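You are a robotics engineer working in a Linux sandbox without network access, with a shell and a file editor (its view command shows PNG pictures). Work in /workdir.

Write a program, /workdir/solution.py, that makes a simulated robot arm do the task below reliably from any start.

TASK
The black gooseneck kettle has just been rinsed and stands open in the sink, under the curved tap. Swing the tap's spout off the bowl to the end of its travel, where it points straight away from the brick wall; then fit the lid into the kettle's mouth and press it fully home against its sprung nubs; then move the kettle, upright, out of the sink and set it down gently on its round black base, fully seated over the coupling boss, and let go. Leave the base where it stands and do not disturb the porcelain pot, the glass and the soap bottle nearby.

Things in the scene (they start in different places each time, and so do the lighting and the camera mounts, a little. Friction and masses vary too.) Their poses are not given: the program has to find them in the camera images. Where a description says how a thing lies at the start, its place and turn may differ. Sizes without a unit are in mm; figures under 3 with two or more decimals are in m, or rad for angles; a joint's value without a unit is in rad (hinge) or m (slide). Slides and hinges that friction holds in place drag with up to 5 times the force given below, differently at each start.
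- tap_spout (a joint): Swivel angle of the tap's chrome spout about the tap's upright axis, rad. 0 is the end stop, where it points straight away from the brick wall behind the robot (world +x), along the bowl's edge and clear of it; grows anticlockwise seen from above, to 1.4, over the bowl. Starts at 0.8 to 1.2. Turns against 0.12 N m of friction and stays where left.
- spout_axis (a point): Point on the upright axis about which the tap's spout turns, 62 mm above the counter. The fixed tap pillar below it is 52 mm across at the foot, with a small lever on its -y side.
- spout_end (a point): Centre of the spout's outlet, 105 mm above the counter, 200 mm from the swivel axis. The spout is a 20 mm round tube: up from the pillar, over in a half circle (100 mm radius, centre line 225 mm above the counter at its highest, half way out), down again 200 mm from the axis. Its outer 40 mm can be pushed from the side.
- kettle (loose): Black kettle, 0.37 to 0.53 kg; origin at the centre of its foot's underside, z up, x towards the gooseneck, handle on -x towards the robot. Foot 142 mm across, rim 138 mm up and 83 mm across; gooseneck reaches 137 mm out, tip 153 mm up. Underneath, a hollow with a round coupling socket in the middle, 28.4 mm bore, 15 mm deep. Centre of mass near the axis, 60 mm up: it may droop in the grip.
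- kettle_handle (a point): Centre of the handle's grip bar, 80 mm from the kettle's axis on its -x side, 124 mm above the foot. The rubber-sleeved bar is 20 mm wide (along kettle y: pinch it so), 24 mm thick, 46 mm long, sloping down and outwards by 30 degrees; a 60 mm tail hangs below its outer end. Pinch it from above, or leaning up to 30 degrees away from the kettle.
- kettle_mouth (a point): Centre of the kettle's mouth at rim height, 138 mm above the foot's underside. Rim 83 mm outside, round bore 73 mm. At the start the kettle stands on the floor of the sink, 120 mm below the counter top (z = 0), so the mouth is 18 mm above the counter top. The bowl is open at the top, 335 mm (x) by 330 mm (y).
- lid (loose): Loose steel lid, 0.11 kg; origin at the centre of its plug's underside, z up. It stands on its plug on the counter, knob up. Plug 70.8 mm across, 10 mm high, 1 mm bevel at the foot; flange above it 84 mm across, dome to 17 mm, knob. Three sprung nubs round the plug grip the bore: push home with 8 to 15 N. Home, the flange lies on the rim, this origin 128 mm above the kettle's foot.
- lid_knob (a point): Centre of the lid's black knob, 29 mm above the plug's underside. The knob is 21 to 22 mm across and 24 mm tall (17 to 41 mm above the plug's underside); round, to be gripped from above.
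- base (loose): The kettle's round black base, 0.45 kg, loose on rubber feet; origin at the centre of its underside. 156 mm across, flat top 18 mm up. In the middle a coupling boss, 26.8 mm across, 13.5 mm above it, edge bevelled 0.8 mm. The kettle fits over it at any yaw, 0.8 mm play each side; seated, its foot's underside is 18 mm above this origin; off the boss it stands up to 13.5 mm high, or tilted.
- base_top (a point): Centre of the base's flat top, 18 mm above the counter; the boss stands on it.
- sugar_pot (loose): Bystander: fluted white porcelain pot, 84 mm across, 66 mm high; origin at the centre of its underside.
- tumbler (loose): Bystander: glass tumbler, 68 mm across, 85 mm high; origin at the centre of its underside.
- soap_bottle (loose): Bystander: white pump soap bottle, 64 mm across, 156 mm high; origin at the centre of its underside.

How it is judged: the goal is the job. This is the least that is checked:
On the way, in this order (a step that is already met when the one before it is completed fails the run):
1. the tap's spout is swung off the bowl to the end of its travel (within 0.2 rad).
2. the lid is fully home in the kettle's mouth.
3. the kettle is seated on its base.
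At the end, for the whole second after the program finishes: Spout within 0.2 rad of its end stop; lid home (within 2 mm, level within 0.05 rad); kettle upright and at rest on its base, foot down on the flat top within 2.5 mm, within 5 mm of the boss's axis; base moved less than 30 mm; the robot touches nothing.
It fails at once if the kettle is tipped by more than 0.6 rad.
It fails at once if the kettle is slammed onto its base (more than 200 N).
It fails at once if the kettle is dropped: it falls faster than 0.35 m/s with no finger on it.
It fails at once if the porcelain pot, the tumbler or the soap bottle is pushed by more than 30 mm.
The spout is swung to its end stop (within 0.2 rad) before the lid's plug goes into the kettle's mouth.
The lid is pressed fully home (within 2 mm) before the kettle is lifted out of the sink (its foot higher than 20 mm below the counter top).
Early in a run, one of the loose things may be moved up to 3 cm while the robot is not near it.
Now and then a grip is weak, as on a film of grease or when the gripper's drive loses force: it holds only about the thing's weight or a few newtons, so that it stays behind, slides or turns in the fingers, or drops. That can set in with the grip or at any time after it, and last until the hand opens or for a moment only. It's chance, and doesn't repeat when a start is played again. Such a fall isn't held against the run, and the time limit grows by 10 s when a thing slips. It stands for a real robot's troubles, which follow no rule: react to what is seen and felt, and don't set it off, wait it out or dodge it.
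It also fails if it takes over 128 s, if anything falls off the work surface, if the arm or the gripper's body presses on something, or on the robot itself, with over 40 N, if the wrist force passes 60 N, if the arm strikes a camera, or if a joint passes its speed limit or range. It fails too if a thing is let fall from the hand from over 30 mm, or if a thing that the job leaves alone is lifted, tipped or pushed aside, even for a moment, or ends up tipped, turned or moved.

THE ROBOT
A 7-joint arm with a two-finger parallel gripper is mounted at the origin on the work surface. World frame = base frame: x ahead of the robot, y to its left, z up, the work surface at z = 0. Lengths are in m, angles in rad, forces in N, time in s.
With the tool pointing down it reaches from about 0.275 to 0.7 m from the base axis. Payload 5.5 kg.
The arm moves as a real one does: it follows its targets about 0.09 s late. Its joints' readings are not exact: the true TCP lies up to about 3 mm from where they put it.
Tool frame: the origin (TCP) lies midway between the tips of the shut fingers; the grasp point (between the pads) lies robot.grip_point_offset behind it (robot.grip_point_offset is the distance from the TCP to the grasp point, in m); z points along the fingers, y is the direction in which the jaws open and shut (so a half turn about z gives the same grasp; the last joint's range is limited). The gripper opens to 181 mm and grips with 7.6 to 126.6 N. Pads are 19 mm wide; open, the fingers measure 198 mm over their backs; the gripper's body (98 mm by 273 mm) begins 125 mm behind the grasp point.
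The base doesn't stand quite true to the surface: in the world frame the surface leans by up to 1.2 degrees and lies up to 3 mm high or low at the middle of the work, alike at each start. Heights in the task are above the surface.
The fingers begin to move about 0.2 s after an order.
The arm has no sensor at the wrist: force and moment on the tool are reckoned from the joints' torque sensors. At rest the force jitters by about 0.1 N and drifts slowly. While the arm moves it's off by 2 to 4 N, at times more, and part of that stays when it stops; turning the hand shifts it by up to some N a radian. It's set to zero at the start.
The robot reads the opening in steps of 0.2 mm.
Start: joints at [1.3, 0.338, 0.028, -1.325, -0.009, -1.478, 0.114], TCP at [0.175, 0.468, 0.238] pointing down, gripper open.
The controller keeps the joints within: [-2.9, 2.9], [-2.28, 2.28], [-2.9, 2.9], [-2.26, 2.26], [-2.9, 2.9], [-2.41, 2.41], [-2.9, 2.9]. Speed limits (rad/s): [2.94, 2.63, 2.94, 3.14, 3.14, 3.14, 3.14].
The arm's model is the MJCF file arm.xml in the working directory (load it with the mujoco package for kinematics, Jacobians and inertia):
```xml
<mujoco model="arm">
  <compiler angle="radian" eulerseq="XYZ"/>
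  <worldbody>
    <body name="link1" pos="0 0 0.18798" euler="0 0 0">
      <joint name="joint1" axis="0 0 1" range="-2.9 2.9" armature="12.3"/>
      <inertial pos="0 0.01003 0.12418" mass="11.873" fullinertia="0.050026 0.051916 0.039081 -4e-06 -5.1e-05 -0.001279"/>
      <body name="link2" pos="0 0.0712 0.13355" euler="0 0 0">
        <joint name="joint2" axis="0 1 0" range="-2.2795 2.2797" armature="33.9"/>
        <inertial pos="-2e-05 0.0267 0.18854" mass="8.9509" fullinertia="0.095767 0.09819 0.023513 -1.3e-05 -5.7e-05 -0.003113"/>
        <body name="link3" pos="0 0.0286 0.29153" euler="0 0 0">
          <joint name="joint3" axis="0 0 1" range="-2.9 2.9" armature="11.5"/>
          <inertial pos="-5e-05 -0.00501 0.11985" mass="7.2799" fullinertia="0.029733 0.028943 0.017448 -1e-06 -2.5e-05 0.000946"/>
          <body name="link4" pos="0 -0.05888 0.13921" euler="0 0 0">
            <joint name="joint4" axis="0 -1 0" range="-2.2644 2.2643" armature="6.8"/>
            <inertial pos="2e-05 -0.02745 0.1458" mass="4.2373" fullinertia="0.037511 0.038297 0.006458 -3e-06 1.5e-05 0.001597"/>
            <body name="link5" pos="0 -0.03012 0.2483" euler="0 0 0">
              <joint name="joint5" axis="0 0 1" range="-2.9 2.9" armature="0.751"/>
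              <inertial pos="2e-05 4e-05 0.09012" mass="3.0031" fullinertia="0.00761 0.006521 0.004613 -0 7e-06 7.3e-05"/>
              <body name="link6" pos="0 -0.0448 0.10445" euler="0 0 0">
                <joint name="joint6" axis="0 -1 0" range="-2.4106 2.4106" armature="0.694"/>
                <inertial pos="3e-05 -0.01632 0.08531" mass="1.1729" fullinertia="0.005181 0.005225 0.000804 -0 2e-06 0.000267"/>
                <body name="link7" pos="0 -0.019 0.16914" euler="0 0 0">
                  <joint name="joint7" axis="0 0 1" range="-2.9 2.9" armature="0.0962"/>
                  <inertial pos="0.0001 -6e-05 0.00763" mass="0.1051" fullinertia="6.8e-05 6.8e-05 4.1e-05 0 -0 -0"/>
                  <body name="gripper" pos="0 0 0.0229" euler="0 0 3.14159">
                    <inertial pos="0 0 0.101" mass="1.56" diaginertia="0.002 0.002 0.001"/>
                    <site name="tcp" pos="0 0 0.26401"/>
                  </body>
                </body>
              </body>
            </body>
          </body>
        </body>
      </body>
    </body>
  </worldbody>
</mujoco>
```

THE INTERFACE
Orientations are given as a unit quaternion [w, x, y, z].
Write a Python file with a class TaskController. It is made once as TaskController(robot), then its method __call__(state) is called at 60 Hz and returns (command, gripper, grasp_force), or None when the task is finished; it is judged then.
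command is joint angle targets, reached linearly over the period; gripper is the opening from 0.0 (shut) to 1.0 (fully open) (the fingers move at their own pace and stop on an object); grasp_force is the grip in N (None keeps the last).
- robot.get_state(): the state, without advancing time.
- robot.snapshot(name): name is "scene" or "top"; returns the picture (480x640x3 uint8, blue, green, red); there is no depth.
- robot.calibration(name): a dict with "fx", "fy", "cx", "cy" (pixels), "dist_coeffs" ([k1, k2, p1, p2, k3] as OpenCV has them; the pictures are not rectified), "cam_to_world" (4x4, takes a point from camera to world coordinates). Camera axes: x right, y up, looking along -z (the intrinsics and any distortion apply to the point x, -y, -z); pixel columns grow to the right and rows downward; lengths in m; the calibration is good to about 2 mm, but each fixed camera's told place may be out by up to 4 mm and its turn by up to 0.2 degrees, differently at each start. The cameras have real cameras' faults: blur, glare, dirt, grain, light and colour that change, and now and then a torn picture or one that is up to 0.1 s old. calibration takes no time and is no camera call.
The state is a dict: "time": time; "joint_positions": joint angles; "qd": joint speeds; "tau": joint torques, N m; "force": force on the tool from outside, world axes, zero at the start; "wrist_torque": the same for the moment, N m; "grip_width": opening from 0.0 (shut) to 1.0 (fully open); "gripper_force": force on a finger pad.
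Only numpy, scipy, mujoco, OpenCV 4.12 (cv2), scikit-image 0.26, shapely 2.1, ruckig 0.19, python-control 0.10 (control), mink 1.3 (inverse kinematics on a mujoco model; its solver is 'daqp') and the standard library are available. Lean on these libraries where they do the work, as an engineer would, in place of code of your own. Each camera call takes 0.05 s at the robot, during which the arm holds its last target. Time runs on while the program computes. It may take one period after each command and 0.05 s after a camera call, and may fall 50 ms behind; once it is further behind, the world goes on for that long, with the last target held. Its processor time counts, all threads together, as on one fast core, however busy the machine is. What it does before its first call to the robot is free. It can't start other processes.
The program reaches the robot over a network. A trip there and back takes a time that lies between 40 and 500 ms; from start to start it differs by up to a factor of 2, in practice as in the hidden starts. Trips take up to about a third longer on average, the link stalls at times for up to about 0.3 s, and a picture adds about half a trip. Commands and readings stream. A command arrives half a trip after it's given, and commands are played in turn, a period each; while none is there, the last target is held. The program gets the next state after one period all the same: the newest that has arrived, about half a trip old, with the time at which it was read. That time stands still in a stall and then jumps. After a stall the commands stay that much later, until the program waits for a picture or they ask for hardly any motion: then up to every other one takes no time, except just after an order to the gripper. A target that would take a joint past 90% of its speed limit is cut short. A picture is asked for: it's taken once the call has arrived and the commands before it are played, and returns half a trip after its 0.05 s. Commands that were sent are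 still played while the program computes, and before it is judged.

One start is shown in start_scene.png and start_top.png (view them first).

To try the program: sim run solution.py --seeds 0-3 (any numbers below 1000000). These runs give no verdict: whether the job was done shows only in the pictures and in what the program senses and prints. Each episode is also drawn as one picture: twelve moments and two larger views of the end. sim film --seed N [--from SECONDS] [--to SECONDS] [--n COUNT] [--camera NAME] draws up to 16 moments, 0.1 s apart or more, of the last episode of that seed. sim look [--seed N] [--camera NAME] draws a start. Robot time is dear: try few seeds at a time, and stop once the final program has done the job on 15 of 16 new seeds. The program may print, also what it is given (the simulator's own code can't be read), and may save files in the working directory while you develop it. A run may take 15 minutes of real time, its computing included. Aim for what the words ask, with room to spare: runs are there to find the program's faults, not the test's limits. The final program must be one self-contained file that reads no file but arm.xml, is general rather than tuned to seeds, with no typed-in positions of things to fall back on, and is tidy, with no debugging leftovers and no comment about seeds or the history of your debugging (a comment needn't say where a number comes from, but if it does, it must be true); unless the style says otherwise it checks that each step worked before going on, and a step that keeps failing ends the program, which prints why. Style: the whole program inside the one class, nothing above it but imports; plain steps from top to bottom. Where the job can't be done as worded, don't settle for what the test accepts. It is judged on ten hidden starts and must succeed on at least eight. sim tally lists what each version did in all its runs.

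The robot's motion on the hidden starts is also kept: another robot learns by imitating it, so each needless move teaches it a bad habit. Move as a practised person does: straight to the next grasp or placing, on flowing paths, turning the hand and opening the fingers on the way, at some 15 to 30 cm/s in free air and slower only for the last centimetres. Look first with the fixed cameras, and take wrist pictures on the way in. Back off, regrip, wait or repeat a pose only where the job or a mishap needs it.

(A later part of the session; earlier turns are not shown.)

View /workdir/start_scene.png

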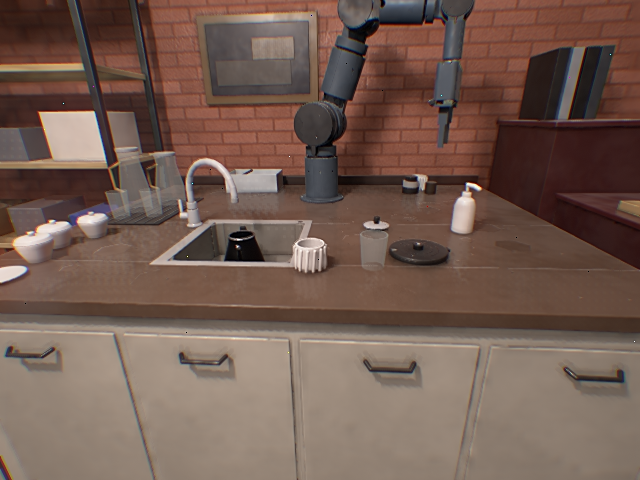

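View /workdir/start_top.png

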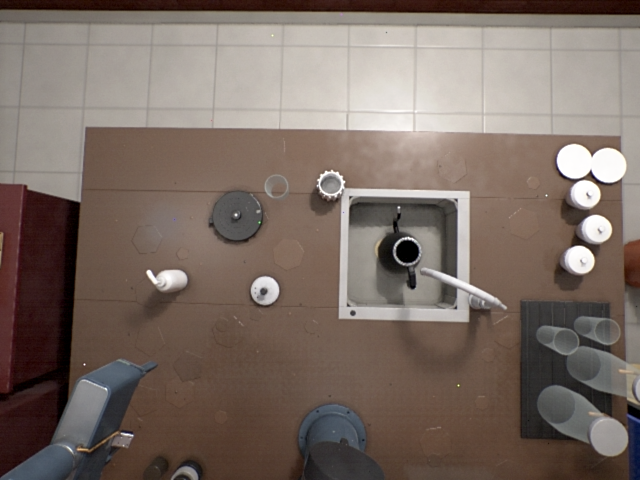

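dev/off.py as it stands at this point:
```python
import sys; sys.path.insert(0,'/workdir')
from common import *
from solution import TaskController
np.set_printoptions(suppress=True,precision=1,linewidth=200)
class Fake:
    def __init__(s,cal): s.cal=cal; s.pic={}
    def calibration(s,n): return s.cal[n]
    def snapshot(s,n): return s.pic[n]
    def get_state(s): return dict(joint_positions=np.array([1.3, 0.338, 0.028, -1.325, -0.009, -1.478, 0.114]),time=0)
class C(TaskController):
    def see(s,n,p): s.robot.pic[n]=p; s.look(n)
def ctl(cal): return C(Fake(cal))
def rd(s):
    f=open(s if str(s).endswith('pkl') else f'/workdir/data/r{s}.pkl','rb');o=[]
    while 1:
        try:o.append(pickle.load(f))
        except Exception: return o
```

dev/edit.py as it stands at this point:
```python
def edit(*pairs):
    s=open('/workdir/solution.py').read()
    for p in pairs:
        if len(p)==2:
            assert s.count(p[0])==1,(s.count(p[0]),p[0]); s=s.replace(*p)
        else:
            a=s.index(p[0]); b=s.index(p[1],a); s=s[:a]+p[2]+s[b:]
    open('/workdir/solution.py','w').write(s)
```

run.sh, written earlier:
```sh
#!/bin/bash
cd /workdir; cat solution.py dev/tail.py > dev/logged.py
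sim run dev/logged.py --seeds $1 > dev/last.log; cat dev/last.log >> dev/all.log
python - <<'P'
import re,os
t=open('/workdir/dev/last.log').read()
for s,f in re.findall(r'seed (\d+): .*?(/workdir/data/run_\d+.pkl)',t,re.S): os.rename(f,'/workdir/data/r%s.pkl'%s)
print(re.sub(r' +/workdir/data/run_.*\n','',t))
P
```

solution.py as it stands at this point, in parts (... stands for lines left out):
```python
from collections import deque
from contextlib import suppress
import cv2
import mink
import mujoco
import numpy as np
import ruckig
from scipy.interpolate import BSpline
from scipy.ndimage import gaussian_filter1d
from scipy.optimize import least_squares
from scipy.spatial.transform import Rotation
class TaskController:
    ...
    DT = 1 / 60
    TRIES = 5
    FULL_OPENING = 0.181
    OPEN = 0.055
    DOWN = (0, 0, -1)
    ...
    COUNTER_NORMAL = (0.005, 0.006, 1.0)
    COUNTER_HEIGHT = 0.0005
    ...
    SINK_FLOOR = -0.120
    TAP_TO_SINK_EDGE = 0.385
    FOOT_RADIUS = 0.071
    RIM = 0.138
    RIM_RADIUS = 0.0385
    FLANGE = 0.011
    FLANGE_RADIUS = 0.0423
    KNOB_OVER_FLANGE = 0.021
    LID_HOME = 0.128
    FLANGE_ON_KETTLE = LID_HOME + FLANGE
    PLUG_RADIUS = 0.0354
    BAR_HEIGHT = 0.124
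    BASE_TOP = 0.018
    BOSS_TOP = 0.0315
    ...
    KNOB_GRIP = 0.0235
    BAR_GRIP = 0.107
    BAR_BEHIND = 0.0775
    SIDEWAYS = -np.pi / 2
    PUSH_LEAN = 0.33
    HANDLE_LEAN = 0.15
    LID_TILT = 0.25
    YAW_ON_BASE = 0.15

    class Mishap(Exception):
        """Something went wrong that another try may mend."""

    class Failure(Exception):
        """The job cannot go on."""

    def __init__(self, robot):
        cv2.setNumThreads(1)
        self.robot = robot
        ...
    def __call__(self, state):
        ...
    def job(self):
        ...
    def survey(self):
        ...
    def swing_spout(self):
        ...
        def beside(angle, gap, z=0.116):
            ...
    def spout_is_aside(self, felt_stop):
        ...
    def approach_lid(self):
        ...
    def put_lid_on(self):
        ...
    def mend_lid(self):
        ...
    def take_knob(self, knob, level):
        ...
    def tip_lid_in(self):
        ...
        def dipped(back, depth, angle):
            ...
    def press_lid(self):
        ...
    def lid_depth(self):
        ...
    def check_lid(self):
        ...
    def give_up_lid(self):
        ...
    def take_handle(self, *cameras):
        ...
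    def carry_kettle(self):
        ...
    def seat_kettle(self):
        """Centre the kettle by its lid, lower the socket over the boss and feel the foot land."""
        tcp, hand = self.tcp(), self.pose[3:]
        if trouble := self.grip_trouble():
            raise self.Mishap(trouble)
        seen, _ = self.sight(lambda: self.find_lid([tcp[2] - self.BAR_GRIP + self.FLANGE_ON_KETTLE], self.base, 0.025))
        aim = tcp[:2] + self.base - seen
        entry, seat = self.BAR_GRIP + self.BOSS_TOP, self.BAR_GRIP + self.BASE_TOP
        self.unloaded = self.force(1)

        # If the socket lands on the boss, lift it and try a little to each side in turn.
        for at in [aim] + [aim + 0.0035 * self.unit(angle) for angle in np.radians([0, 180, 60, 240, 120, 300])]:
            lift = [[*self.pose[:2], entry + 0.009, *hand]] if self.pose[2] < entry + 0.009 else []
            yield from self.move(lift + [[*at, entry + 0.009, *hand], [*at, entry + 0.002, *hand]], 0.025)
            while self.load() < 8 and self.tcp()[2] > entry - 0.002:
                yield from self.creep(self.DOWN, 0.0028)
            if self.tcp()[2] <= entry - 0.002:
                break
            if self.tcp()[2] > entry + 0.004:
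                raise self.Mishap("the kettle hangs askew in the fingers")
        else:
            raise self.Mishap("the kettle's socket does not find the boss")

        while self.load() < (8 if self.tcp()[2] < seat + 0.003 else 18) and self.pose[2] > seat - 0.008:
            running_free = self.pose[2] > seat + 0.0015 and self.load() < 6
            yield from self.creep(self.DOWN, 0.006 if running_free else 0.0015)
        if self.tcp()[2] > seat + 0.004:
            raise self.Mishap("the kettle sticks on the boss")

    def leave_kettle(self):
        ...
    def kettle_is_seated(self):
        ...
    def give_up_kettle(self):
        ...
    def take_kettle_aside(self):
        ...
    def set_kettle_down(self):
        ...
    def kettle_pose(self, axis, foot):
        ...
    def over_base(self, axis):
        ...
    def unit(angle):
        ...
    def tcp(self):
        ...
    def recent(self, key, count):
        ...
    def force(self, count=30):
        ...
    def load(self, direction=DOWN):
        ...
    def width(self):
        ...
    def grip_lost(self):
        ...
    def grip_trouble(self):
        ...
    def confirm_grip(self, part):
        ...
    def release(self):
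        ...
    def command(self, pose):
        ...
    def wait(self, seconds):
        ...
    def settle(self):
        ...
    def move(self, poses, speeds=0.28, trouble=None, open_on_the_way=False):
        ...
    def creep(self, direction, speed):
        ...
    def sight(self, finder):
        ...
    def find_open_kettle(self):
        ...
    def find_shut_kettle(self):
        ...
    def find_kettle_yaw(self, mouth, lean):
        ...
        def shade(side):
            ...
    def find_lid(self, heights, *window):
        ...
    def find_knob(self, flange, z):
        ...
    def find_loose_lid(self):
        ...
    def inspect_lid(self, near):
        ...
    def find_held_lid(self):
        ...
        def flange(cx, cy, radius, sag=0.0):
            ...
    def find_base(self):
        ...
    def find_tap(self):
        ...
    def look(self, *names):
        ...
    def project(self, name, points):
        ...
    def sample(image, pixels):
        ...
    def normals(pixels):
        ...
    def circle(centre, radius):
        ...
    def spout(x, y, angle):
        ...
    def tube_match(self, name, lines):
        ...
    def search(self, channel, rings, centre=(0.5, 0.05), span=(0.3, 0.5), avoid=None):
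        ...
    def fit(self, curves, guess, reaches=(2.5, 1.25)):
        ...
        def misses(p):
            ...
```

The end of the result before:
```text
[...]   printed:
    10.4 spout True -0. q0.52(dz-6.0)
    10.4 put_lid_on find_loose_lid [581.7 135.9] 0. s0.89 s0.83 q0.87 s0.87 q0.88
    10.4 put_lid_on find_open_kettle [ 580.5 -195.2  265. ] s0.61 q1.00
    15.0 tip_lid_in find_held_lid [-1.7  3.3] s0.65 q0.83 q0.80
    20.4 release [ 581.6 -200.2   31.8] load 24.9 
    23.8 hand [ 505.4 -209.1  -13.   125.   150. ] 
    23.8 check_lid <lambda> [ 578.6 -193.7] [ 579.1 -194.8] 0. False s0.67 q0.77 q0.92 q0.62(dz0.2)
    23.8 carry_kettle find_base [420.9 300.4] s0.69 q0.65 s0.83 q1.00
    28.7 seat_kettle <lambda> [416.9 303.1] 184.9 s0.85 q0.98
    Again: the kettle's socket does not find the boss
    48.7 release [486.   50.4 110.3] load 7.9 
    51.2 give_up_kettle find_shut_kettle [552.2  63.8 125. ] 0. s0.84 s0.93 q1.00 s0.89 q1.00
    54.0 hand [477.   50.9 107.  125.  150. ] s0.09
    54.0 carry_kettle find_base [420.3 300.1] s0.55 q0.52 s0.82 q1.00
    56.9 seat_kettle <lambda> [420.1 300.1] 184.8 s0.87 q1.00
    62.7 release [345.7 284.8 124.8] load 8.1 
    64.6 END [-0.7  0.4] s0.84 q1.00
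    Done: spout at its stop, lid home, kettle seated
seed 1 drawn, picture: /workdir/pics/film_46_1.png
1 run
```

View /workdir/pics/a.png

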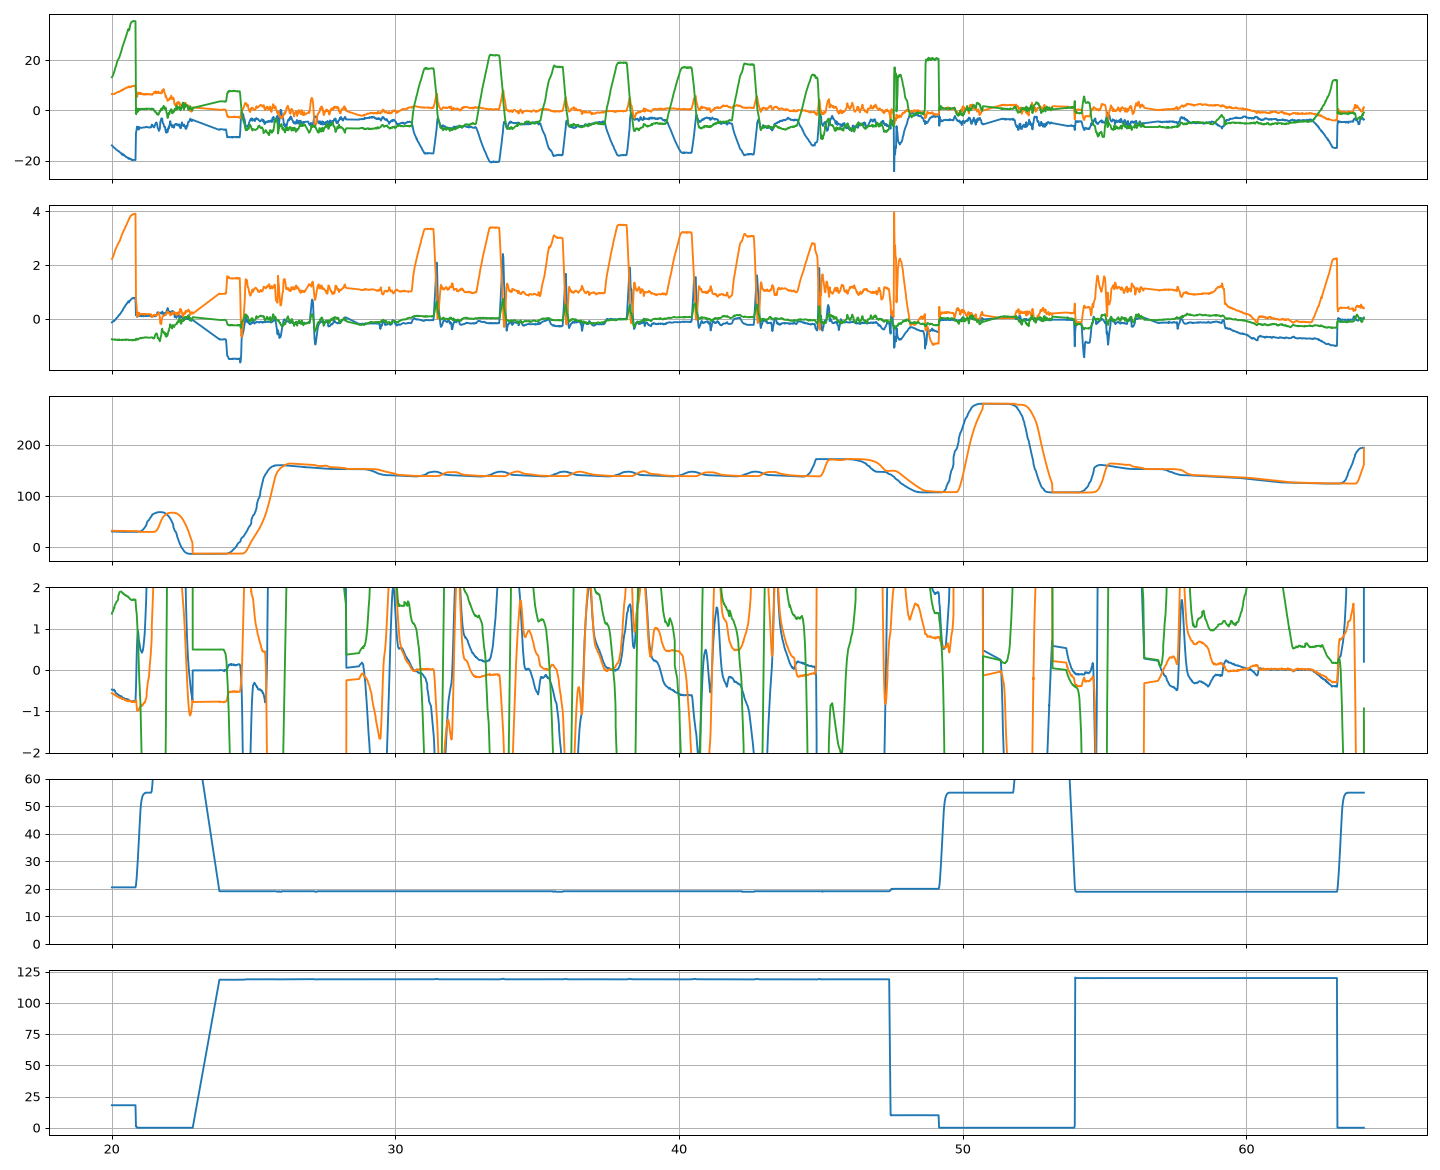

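```bash
cd /workdir; cp data/r1.pkl data/keep/e1.pkl; cat > dev/guide.py <<'E'
from off import *
import glob
np.set_printoptions(precision=2)
for f in sorted(glob.glob(sys.argv[1])):
    L=[e for e in rd(f) if e[0]=='s' and len(e)>6 and e[6]=='handle' and e[2][1]>.15]
    if not L: continue
    z=np.array([e[3][2] for e in L]);M=np.array([e[1]['wrist_torque'] for e in L]);F=np.array([e[1]['force'] for e in L]);E=np.array([e[3]-e[2][:3] for e in L])
    if z[-1]>.13: continue
    j=np.where(z>.1405)[0][-1]; a=slice(j-15,j); b=(z<.135)&(z>.128)&(np.arange(len(z))>j)
    dM=M[b].mean(0)-M[a].mean(0); k=j+np.argmax(z[j:]<.1385)
    print(f[-8:],'push from moment (N)',np.array([-dM[1],dM[0]])/.37,'dF',F[b].mean(0)-F[a].mean(0),'track err',E[k,:2]*1e3)
E
python dev/guide.py 'data/keep/*.pkl'
```

```text
p/a0.pkl push from moment (N) [ 1.36 -0.8 ] dF [ 0.92 -1.33  1.67] track err [-0.14  0.18]
p/a1.pkl push from moment (N) [ 2.56 -2.42] dF [ 1.25 -1.9   1.67] track err [0.07 0.23]
p/a2.pkl push from moment (N) [1.49 0.17] dF [1.02 0.72 0.11] track err [0.21 0.47]
p/a3.pkl push from moment (N) [ 4.87 -1.2 ] dF [ 4.06 -1.33  2.06] track err [0.07 0.29]
/b11.pkl push from moment (N) [ 3.92 -1.43] dF [ 2.66 -2.01  2.26] track err [-0.04  0.52]
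/b13.pkl push from moment (N) [0.54 0.  ] dF [-0.62 -0.68 -1.06] track err [-0.11  0.3 ]
p/b5.pkl push from moment (N) [ 1.14 -0.8 ] dF [ 1.12 -0.77  0.09] track err [-0.  0.]
p/b6.pkl push from moment (N) [ 0.6  -0.89] dF [ 0.2  -1.31  1.1 ] track err [0.09 0.02]
p/c8.pkl push from moment (N) [ 1.76 -0.78] dF [ 1.28 -0.68  1.6 ] track err [-0.92  0.87]
/d10.pkl push from moment (N) [ 1.16 -1.49] dF [ 0.95 -1.36  0.69] track err [0.05 0.34]
p/d8.pkl push from moment (N) [-1.34  1.17] dF [-1.32  0.65  0.82] track err [-0.16  0.18]
p/e1.pkl push from moment (N) [ 2.42 -1.49] dF [ 1.52 -2.92 -0.61] track err [-0.12  0.14]
```

```bash
cd /workdir/dev; python - <<'E'
from edit import edit
edit(
("    YAW_ON_BASE = 0.15\n","    YAW_ON_BASE = 0.15\n\n    # The held kettle droops a little: its socket hangs this far from under its lid.\n    DROOP = (-0.0013, 0.0007)\n"),
("aim = tcp[:2] + self.base - seen\n","aim = tcp[:2] + self.base - (seen + self.DROOP)\n"),
("aim + 0.0035 *","aim + 0.003 *"),
)
E
cd ..; dev/run.sh 9,12,14,15 | grep -v survey; python dev/guide.py 'data/r9.pkl'; python dev/guide.py 'data/r1[245].pkl'; sed -n 95,420p solution.py
```

```text
seed 9: ran (38.76 s, 0.48 s of it while the program computed)
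  peaks (forces smoothed over 0.04 s; joint_speed as a share of its limit): {'wrist_N': 33.17, 'joint_speed': 0.65}
  printed:
    11.5 spout True 220. q0.98(dz1.4)
    11.5 put_lid_on find_loose_lid [512.6 148.8] 0. s0.57 s0.47 q0.88 s0.55 q0.87
    11.5 put_lid_on find_open_kettle [ 586.3 -200.3  290. ] s0.53 q1.00
    16.1 tip_lid_in find_held_lid [2.8 0.2] s0.62 q0.78 q0.78
    22.1 release [ 583.7 -202.6   31.6] load 24.4 
    25.4 check_lid <lambda> [ 585.7 -202.1] [ 586.1 -203.9] 0. False s0.56 q0.73 q0.58 q0.67(dz-0.3)
    25.4 carry_kettle find_base [429.8 289.9] s0.56 q0.45 s0.65 q0.97
    30.2 seat_kettle <lambda> [427.4 292.4] 184.6 s0.53 q0.63
    35.5 release [353.8 274.3 125.7] load 8.1 
    37.4 END [ 0.6 -0.1] s0.56 q0.68
    Done: spout at its stop, lid home, kettle seated
seed 12: ran (38.44 s, 0.5 s of it while the program computed)
  peaks (forces smoothed over 0.04 s; joint_speed as a share of its limit): {'wrist_N': 40.97, 'joint_speed': 0.64}
  printed:
    10.3 spout True 1160. q0.90(dz-4.4)
    10.3 put_lid_on find_loose_lid [352.8 236.1] 0. s0.88 s0.81 q0.90 s0.87 q0.90
    10.3 put_lid_on find_open_kettle [ 531.4 -193.1  125. ] s0.56 q1.00
    15.5 tip_lid_in find_held_lid [-0.2  1.6] s0.64 q0.77 q0.80
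    21.4 release [ 532.1 -196.    31.9] load 24.6 
    24.8 check_lid <lambda> [ 532.  -192.7] [ 531.3 -191.8] 0. False s0.77 q1.00 q1.00 q0.50(dz1.6)
    24.8 carry_kettle find_base [549.1 255.2] s0.69 q0.60 s0.85 q1.00
    29.5 seat_kettle <lambda> [547.7 256.1] 184.5 s0.87 q1.00
    34.9 release [474.9 239.3 125.8] load 8.1 
    37.0 END [ 0.4 -0.3] s0.86 q1.00
    Done: spout at its stop, lid home, kettle seated
seed 14: ran (39.75 s, 0.5 s of it while the program computed)
  peaks (forces smoothed over 0.04 s; joint_speed as a share of its limit): {'wrist_N': 35.79, 'joint_speed': 0.64}
  printed:
    10.6 spout True -30. q0.78(dz-0.8)
    10.6 put_lid_on find_loose_lid [632.8 169.4] 0. s0.85 s0.75 q0.93 s0.85 q0.95
    10.6 put_lid_on find_open_kettle [ 587.6 -202.3  215. ] s0.59 q1.00
    15.3 tip_lid_in find_held_lid [ 1.2 -0.1] s0.65 q0.80 q0.72
    22.6 release [ 588.  -203.9   32.2] load 24.1 
    25.9 check_lid <lambda> [ 588.6 -202.8] [ 587.8 -202.9] 0. False s0.71 q0.85 q1.00 q0.53(dz0.6)
    25.9 carry_kettle find_base [424.8 361.5] s0.66 q0.60 s0.89 q1.00
    31.1 seat_kettle <lambda> [422.4 363.1] 184.8 s0.84 q1.00
    36.5 release [350.6 346.  125.4] load 8.6 
    38.3 END [ 0.5 -0.1] s0.84 q1.00
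    Done: spout at its stop, lid home, kettle seated
seed 15: ran (37.37 s, 0.49 s of it while the program computed)
  peaks (forces smoothed over 0.04 s; joint_speed as a share of its limit): {'wrist_N': 32.07, 'joint_speed': 0.65}
  printed:
    10.9 spout True -40. q0.60(dz-2.8)
    10.9 put_lid_on find_loose_lid [452.7  56.8] 0. s0.86 s0.83 q0.87 s0.83 q0.87
    10.9 put_lid_on find_open_kettle [ 538.2 -185.6  170. ] s0.60 q1.00
    15.4 tip_lid_in find_held_lid [ 0.6 -2.1] s0.58 q0.75 q0.73
    21.3 release [ 537.9 -184.9   31.5] load 24.7 
    24.7 check_lid <lambda> [ 538.7 -186. ] [ 538.2 -186.2] 0. False s0.77 q1.00 q0.90 q0.70(dz-0.5)
    24.7 carry_kettle find_base [505.2 229.4] s0.64 q0.62 s0.85 q1.00
    29.2 seat_kettle <lambda> [503.8 230.5] 185. s0.87 q1.00
    34.0 release [430.5 216.7 126.5] load 8.1 
    35.9 END [0.5 0. ] s0.87 q1.00
    Done: spout at its stop, lid home, kettle seated
seed 9 drawn, picture: /workdir/pics/film_50_9.png
seed 12 drawn, picture: /workdir/pics/film_50_12.png
seed 14 drawn, picture: /workdir/pics/film_50_14.png
seed 15 drawn, picture: /workdir/pics/film_50_15.png
4 run

a/r9.pkl push from moment (N) [-0.1   1.17] dF [ 0.86 -0.42 -0.62] track err [-0.07  0.14]
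/r12.pkl push from moment (N) [-0.5   0.56] dF [ 0.87 -1.42 -0.48] track err [ 0.08 -0.07]
/r14.pkl push from moment (N) [ 0.09 -0.08] dF [ 0.54 -1.31 -0.91] track err [-0.12  0.19]
/r15.pkl push from moment (N) [ 0.36 -0.37] dF [0.37 0.98 0.79] track err [ 0.25 -0.46]
        self.steps = self.job()

    def __call__(self, state):
        self.state = state
        self.history.append(state)
        try:
            next(self.steps)
        except StopIteration:
            return None
        except (self.Failure, self.Mishap) as reason:
            print("Stopped:", reason)
            return None
        return self.arm.q.copy(), self.opening / self.FULL_OPENING, self.squeeze

    # ------------------------------------------------------------------ the job

    def job(self):
        self.survey()

        for _ in range(self.TRIES):
            felt_stop = yield from self.swing_spout()
            yield from self.approach_lid()
            if self.spout_is_aside(felt_stop):
                break
            print("Again: the spout is not at its end stop")
        else:
            raise self.Failure("the spout will not go to its end stop")

        for _ in range(self.TRIES):
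            try:
                yield from self.put_lid_on()
                yield from self.take_handle("scene", "top")
                self.check_lid()
                break
            except self.Mishap as mishap:
                print("Again:", mishap)
                yield from self.give_up_lid()
                yield from self.approach_lid()
        else:
            raise self.Failure("the lid will not go home")

        for _ in range(self.TRIES):
            try:
                if self.held is None:
                    yield from self.take_handle("top")
                yield from self.carry_kettle()
                yield from self.seat_kettle()
                yield from self.leave_kettle()
                break
            except self.Mishap as mishap:
                print("Again:", mishap)
                yield from self.give_up_kettle()
                if self.kettle_is_seated():
                    break
        else:
            raise self.Failure("the kettle will not sit on its base")
        print("Done: spout at its stop, lid home, kettle seated")

    def survey(self):
        """Find the things from the start pose."""
        self.look("top", "scene")
        self.kettle = self.sight(self.find_open_kettle)
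        self.kettle_level = self.SINK_FLOOR
        self.lid, _ = self.sight(lambda: self.find_lid([self.FLANGE]))
        self.base = self.sight(self.find_base)
        self.tap = self.sight(self.find_tap)
        self.sink_edge = self.tap[1] + self.TAP_TO_SINK_EDGE

        # Things are placed by the top camera. `shift` takes its places to the arm's:
        # to begin with it splits the difference between the two cameras.
        x, y, _ = self.kettle
        rim, quality = self.fit([("scene", "grey", "ridge", lambda p: self.circle([x, *p], self.RIM_RADIUS))],
                                [y, self.SINK_FLOOR + self.RIM], (4, 2, 1.5))
        if quality < 0.3:
            rim = [y, self.SINK_FLOOR + self.RIM]
        self.shift = np.array([0, (rim[0] - y) / 2])
        self.side_view_error = np.array(rim) - [y, self.SINK_FLOOR + self.RIM]
        self.side_view_slack = 0.0025 if quality >= 0.3 else 0.007

    # ------------------------------------------------------------------ the spout

    def swing_spout(self):
        """Push the outlet round with the shut fingers; tell whether the end stop was felt."""
        def beside(angle, gap, z=0.116):
            place = self.tap[:2] + 0.197 * self.unit(angle) + (0.016 + gap) * self.unit(angle + np.pi / 2)
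            return [*place, z, angle + self.SIDEWAYS, self.PUSH_LEAN]

        start = self.tap[2]
        sweep = [beside(angle, 0) for angle in np.linspace(start, 0.025, 7)]
        self.opening = 0.0
        yield from self.move([beside(start, 0.08, 0.14), beside(start, 0.025)] + sweep,
                             [0.3, 0.2, 0.1, 0.15, 0.18, 0.18, 0.18, 0.15, 0.08])
        self.unloaded, push = self.force(), (0, -1, 0)
        while self.load(push) < 4.5:
            if self.pose[1] < self.tap[1] - 0.003:
                return False
            yield from self.creep(push, 0.005)
        return self.state["gripper_force"] > 1.0

    def spout_is_aside(self, felt_stop):
        """Near its stop the spout merges with the sink's bright rim in the picture, so there feel has the last word."""
        angles = np.arange(-0.1, 1.45, 0.01)
        match = self.tube_match("top", self.spout(*self.tap[:2], angles)[:, 10:])
        self.tap[2] = angles[match.argmax()]
        return self.tap[2] < 0.05 or (felt_stop and (self.tap[2] < 0.45 or match.max() < 0.7))

    # ------------------------------------------------------------------ the lid

    def approach_lid(self):
        """Come over the lid, leaning so that the top camera sees it, the sink and the spout."""
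        aside = max(0.02 - 0.2 * (self.lid[1] - self.cameras["top"]["cam_to_world"][1, 3]), 0)
        over = [self.lid[0], max(self.lid[1], self.sink_edge) + aside, 0.085, self.SIDEWAYS, self.PUSH_LEAN]
        rise = [[*self.pose[:2], 0.085, *self.pose[3:]]] if self.pose[2] < 0.08 else []
        yield from self.move(rise + [over], open_on_the_way=True)
        self.look("top")

    def put_lid_on(self):
        self.lid, level = self.sight(self.find_loose_lid)
        if level > 0:
            yield from self.mend_lid()
        else:
            self.kettle = self.sight(self.find_open_kettle)
            yield from self.take_knob(self.lid, level)
            yield from self.tip_lid_in()
            yield from self.press_lid()
            if self.lid_depth() < 0.002:
                raise self.Mishap("the lid stands on the rim")
        yield from self.release()

    def mend_lid(self):
        """After a mishap the lid lies on the kettle: leave it if home, press it if level, else take it off."""
        self.look("scene")
        centre, knob, proud, askew = self.sight(lambda: self.inspect_lid(self.lid))
        if proud or askew:
            yield from self.take_knob(knob, self.SINK_FLOOR + self.LID_HOME + max(proud, 0.004))
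            if askew or self.pressed_twice:
                raise self.Mishap("the lid has to come off the kettle")
            self.pressed_twice = True
            yield from self.press_lid()
        self.kettle[:2] = centre

    def take_knob(self, knob, level):
        at = knob + self.shift
        path = [[*at, max(level, 0) + 0.055, self.SIDEWAYS, 0.03], [*at, level + self.KNOB_GRIP, self.SIDEWAYS, 0]]
        if np.linalg.norm(at - self.pose[:2]) > 0.04:
            path.insert(0, [*at, 0.1, self.SIDEWAYS, 0.1])
        yield from self.move(path, 0.18)
        self.unloaded = self.force()
        self.opening, self.squeeze = 0.0, 18.0
        yield from self.confirm_grip("knob")

    def tip_lid_in(self):
        """Dip the plug's low edge into the mouth, bring it up to the bore's wall and level it."""
        rim, tilt, yaw = self.SINK_FLOOR + self.RIM, self.LID_TILT, self.SIDEWAYS
        hover = np.r_[self.kettle[:2] + self.shift + [0, 0.03], rim + 0.022 + self.KNOB_GRIP]
        lift = [[*self.pose[:2], z, yaw, 0] for z in (0.04, hover[2]) if z > self.pose[2] + 0.02]
        yield from self.move(lift + [[*(hover + [0, 0.05, 0.005]), yaw, -tilt], [*hover, yaw, -tilt]], 0.25, self.grip_trouble)
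        yield from self.wait(0.15)
        self.look("top")
        offset = self.sight(self.find_held_lid)
        self.shift[0] = -offset[0]

        def dipped(back, depth, angle):
            toe = np.r_[self.kettle[:2] - offset + [0, back - self.PLUG_RADIUS], rim - depth]
            return [*(toe + Rotation.from_euler("x", angle).apply([0, self.PLUG_RADIUS, self.KNOB_GRIP])), yaw, -angle]

        self.unloaded = self.force()
        yield from self.move([dipped(0.008, -0.006, tilt), dipped(0.007, 0.001, tilt), dipped(0.002, 0.003, 0.95 * tilt),
                              dipped(-0.0025, 0.0035, 0.8 * tilt), dipped(-0.0025, 0.0035, 0.5 * tilt),
                              dipped(-0.002, 0.0045, 0.2 * tilt), dipped(-0.001, 0.0055, 0)],
                             [0.07, 0.03, 0.03, 0.05, 0.07, 0.07, 0.05],
                             lambda: "the lid caught on the rim" if self.load() > 22 else None)
        self.kettle[1] -= 0.001

    def press_lid(self):
        """Press past the nubs, which may resist hard, until the flange is felt on the rim, 10 mm deep."""
        while self.load() < (30 if self.lid_depth() < 0.0088 else 24):
            if self.lid_depth() > 0.021 or self.tcp()[2] - self.pose[2] > 0.012:
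                raise self.Mishap("the lid was not felt to go home")
            # Any deeper, the knob is sliding up the pads and the fingertips will come to press on the dome.
            yield from self.creep(self.DOWN, 0.0023 if self.lid_depth() < 0.011 else 0.0012)

    def lid_depth(self):
        return self.SINK_FLOOR + self.RIM + self.KNOB_GRIP - self.tcp()[2]

    def check_lid(self):
        """With the hand at the handle, see that the lid lies flat on the rim."""
        _, _, proud, askew = self.sight(lambda: self.inspect_lid(self.kettle[:2]))
        if proud or askew:
            raise self.Mishap("the lid does not lie flat on the rim")

    def give_up_lid(self):
        """Stand the lid on the counter if it is still in the fingers, and open them."""
        x, y, _, yaw, lean = self.pose
        if self.held == "knob":
            yield from self.settle()
            spot = [x, max(y, self.sink_edge + 0.04)]
            with suppress(self.Mishap):
                if spot[1] > y + 0.02:
                    yield from self.move([[x, y, 0.075, yaw, lean], [*spot, 0.075, yaw, 0], [*spot, self.KNOB_GRIP + 0.025, yaw, 0]],
                                         0.2, self.grip_lost)
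                self.squeeze = 9.0
                yield from self.move([[*spot, (self.pose[2] + self.KNOB_GRIP) / 2, yaw, 0], [*spot, self.KNOB_GRIP, yaw, 0]],
                                     [0.06, 0.02], self.grip_lost)
                self.lid = spot - self.shift
        yield from self.release()

    # ------------------------------------------------------------------ the kettle

    def take_handle(self, *cameras):
        """Pinch the handle's bar, and take pictures while the fingers close."""
        yaw = self.kettle[2]
        while yaw > 0 and self.kettle[1] - 0.150 * np.sin(yaw) - 0.137 * np.cos(yaw) < self.tap[1] + 0.02:
            # The gripper's body would brush the spout: come in straighter and let the fingers turn the kettle.
            yaw -= 0.01
        self.opening += 0.2 * (self.kettle[2] - yaw)
        hand, heading = [yaw, self.HANDLE_LEAN], self.unit(yaw)
        grasp = np.r_[self.kettle[:2] + self.shift - self.BAR_BEHIND * heading, self.kettle_level + self.BAR_GRIP]
        above = grasp + np.r_[-0.012 * heading, 0.08]
        if self.pose[2] < above[2]:
            path = [self.pose + [0, 0, 0.04, 0, 0], [*above, *hand]]
        else:
            path = [[*above[:2], self.pose[2], *hand], [*above, *hand]]
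        yield from self.move(path + [[*grasp, *hand]], [0.28, 0.28, 0.12])
        self.opening, self.squeeze = 0.0, 120.0
        yield
        self.look(*cameras)
        yield from self.confirm_grip("handle")

    def carry_kettle(self):
        """Lift the kettle and bring it, low and on the robot's side, over the boss."""
        if self.over_base(self.kettle[:2]):
            raise self.Mishap("the kettle has to stand level on the counter first")
        self.base = self.sight(self.find_base)
        start = self.pose.copy()
        goal = self.kettle_pose(self.base, self.BOSS_TOP + 0.014)
        lift = [[*start[:2], z, *start[3:]] for z in np.linspace(start[2], goal[2] + 0.01, 5)[1:]]
        middle = (lift[-1] + goal) / 2 - [0.03, 0, 0, 0, 0]
        yield from self.move(lift + [middle, goal], [0.07, 0.2, 0.24, 0.24, 0.24, 0.2], self.grip_trouble)
        yield from self.wait(0.2)
        self.look("top")

    def seat_kettle(self):
        """Centre the kettle by its lid, lower the socket over the boss and feel the foot land."""
        tcp, hand = self.tcp(), self.pose[3:]
        if trouble := self.grip_trouble():
            raise self.Mishap(trouble)
        seen, _ = self.sight(lambda: self.find_lid([tcp[2] - self.BAR_GRIP + self.FLANGE_ON_KETTLE], self.base, 0.025))
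        aim = tcp[:2] + self.base - (seen + self.DROOP)
        entry, seat = self.BAR_GRIP + self.BOSS_TOP, self.BAR_GRIP + self.BASE_TOP
        self.unloaded = self.force(1)

        # If the socket lands on the boss, lift it and try a little to each side in turn.
        for at in [aim] + [aim + 0.003 * self.unit(angle) for angle in np.radians([0, 180, 60, 240, 120, 300])]:
            lift = [[*self.pose[:2], entry + 0.009, *hand]] if self.pose[2] < entry + 0.009 else []
            yield from self.move(lift + [[*at, entry + 0.009, *hand], [*at, entry + 0.002, *hand]], 0.025)
            while self.load() < 8 and self.tcp()[2] > entry - 0.002:
                yield from self.creep(self.DOWN, 0.0028)
            if self.tcp()[2] <= entry - 0.002:
                break
            if self.tcp()[2] > entry + 0.004:
                raise self.Mishap("the kettle hangs askew in the fingers")
        else:
            raise self.Mishap("the kettle's socket does not find the boss")

        while self.load() < (8 if self.tcp()[2] < seat + 0.003 else 18) and self.pose[2] > seat - 0.008:
            running_free = self.pose[2] > seat + 0.0015 and self.load() < 6
            yield from self.creep(self.DOWN, 0.006 if running_free else 0.0015)
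        if self.tcp()[2] > seat + 0.004:
            raise self.Mishap("the kettle sticks on the boss")

    def leave_kettle(self):
        yield from self.release()
        yield from self.move([self.pose + np.r_[-0.012 * self.unit(self.pose[3]), 0.07, 0, 0]], 0.2)
        self.look("top")
        if not self.kettle_is_seated():
            raise self.Mishap("the kettle does not stand centred on its base")

    def kettle_is_seated(self):
        """Off the boss the kettle leans, which carries its lid well off the base's axis."""
        try:
            seen, _ = self.find_lid([self.BASE_TOP + self.FLANGE_ON_KETTLE], self.base, 0.02)
        except self.Mishap:
            return False
        return np.linalg.norm(seen - self.base) < 0.005

    def give_up_kettle(self):
        """Put the kettle down if it is still in the fingers, stand back and find it afresh."""
        yield from self.settle()
        if self.held and not self.grip_lost():
            if self.over_base(self.pose[:2] + self.BAR_BEHIND * self.unit(self.pose[3])) and not self.grip_trouble():
                yield from self.take_kettle_aside()
            yield from self.set_kettle_down()
        yield from self.release()
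        x, y, z, yaw, lean = self.pose
        yield from self.move([[x, y, max(z + 0.08, 0.24), yaw, lean], [0.32, y / 2, 0.28, 0, 0]])
        self.opening = 1.5 * self.OPEN
        self.look("top")
        self.kettle, self.kettle_level = self.sight(self.find_shut_kettle)

    def take_kettle_aside(self):
        """Carry the kettle off the base to the free counter beside the sink."""
        spots = np.array([[self.tap[0] + ahead, self.sink_edge + 0.08] for ahead in (0.06, 0.19)])
        spot = spots[np.linalg.norm(spots - self.base, axis=1).argmax()]
        clear = max(self.pose[2] - self.BAR_GRIP + 0.025, 0.065)
        up = [*self.pose[:2], self.BAR_GRIP + clear, *self.pose[3:]]
        yield from self.move([up, up, self.kettle_pose(spot, clear), self.kettle_pose(spot, 0.04)], 0.15)

    def set_kettle_down(self):
        """Ease the grip to a hinge and let the kettle down about the front edge of its foot, which must not be pushed."""
        heading, hand = self.unit(self.pose[3]), self.pose[3:]
        axis = self.pose[:2] + self.BAR_BEHIND * heading
        in_sink = axis[1] < self.sink_edge - 0.02
        level = self.SINK_FLOOR if in_sink else self.BASE_TOP if self.over_base(axis) else 0.0
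        strut = complex(self.BAR_BEHIND + self.FOOT_RADIUS, self.BAR_HEIGHT)
        sine = (self.BAR_HEIGHT + max(self.pose[2] - level - self.BAR_GRIP, 0)) / abs(strut)
        arc = strut * np.exp(1j * np.linspace(np.arcsin(min(sine, 1)) - np.angle(strut), 0, 4))
        edge = self.pose[:2] + arc[0].real * heading
        if not in_sink:
            edge[1] = max(edge[1], self.sink_edge + 0.06)
        elif sine > 1:
            edge = self.kettle[:2] + self.shift + self.FOOT_RADIUS * heading
        path = np.array([[*(edge - p.real * heading), level + p.imag - self.BAR_HEIGHT + self.BAR_GRIP, *hand] for p in arc])
        if in_sink:
            # The handle's tail has to clear the bowl's rear wall.
            path[:, 0] = np.maximum(path[:, 0], self.tap[0] + 0.012)
```

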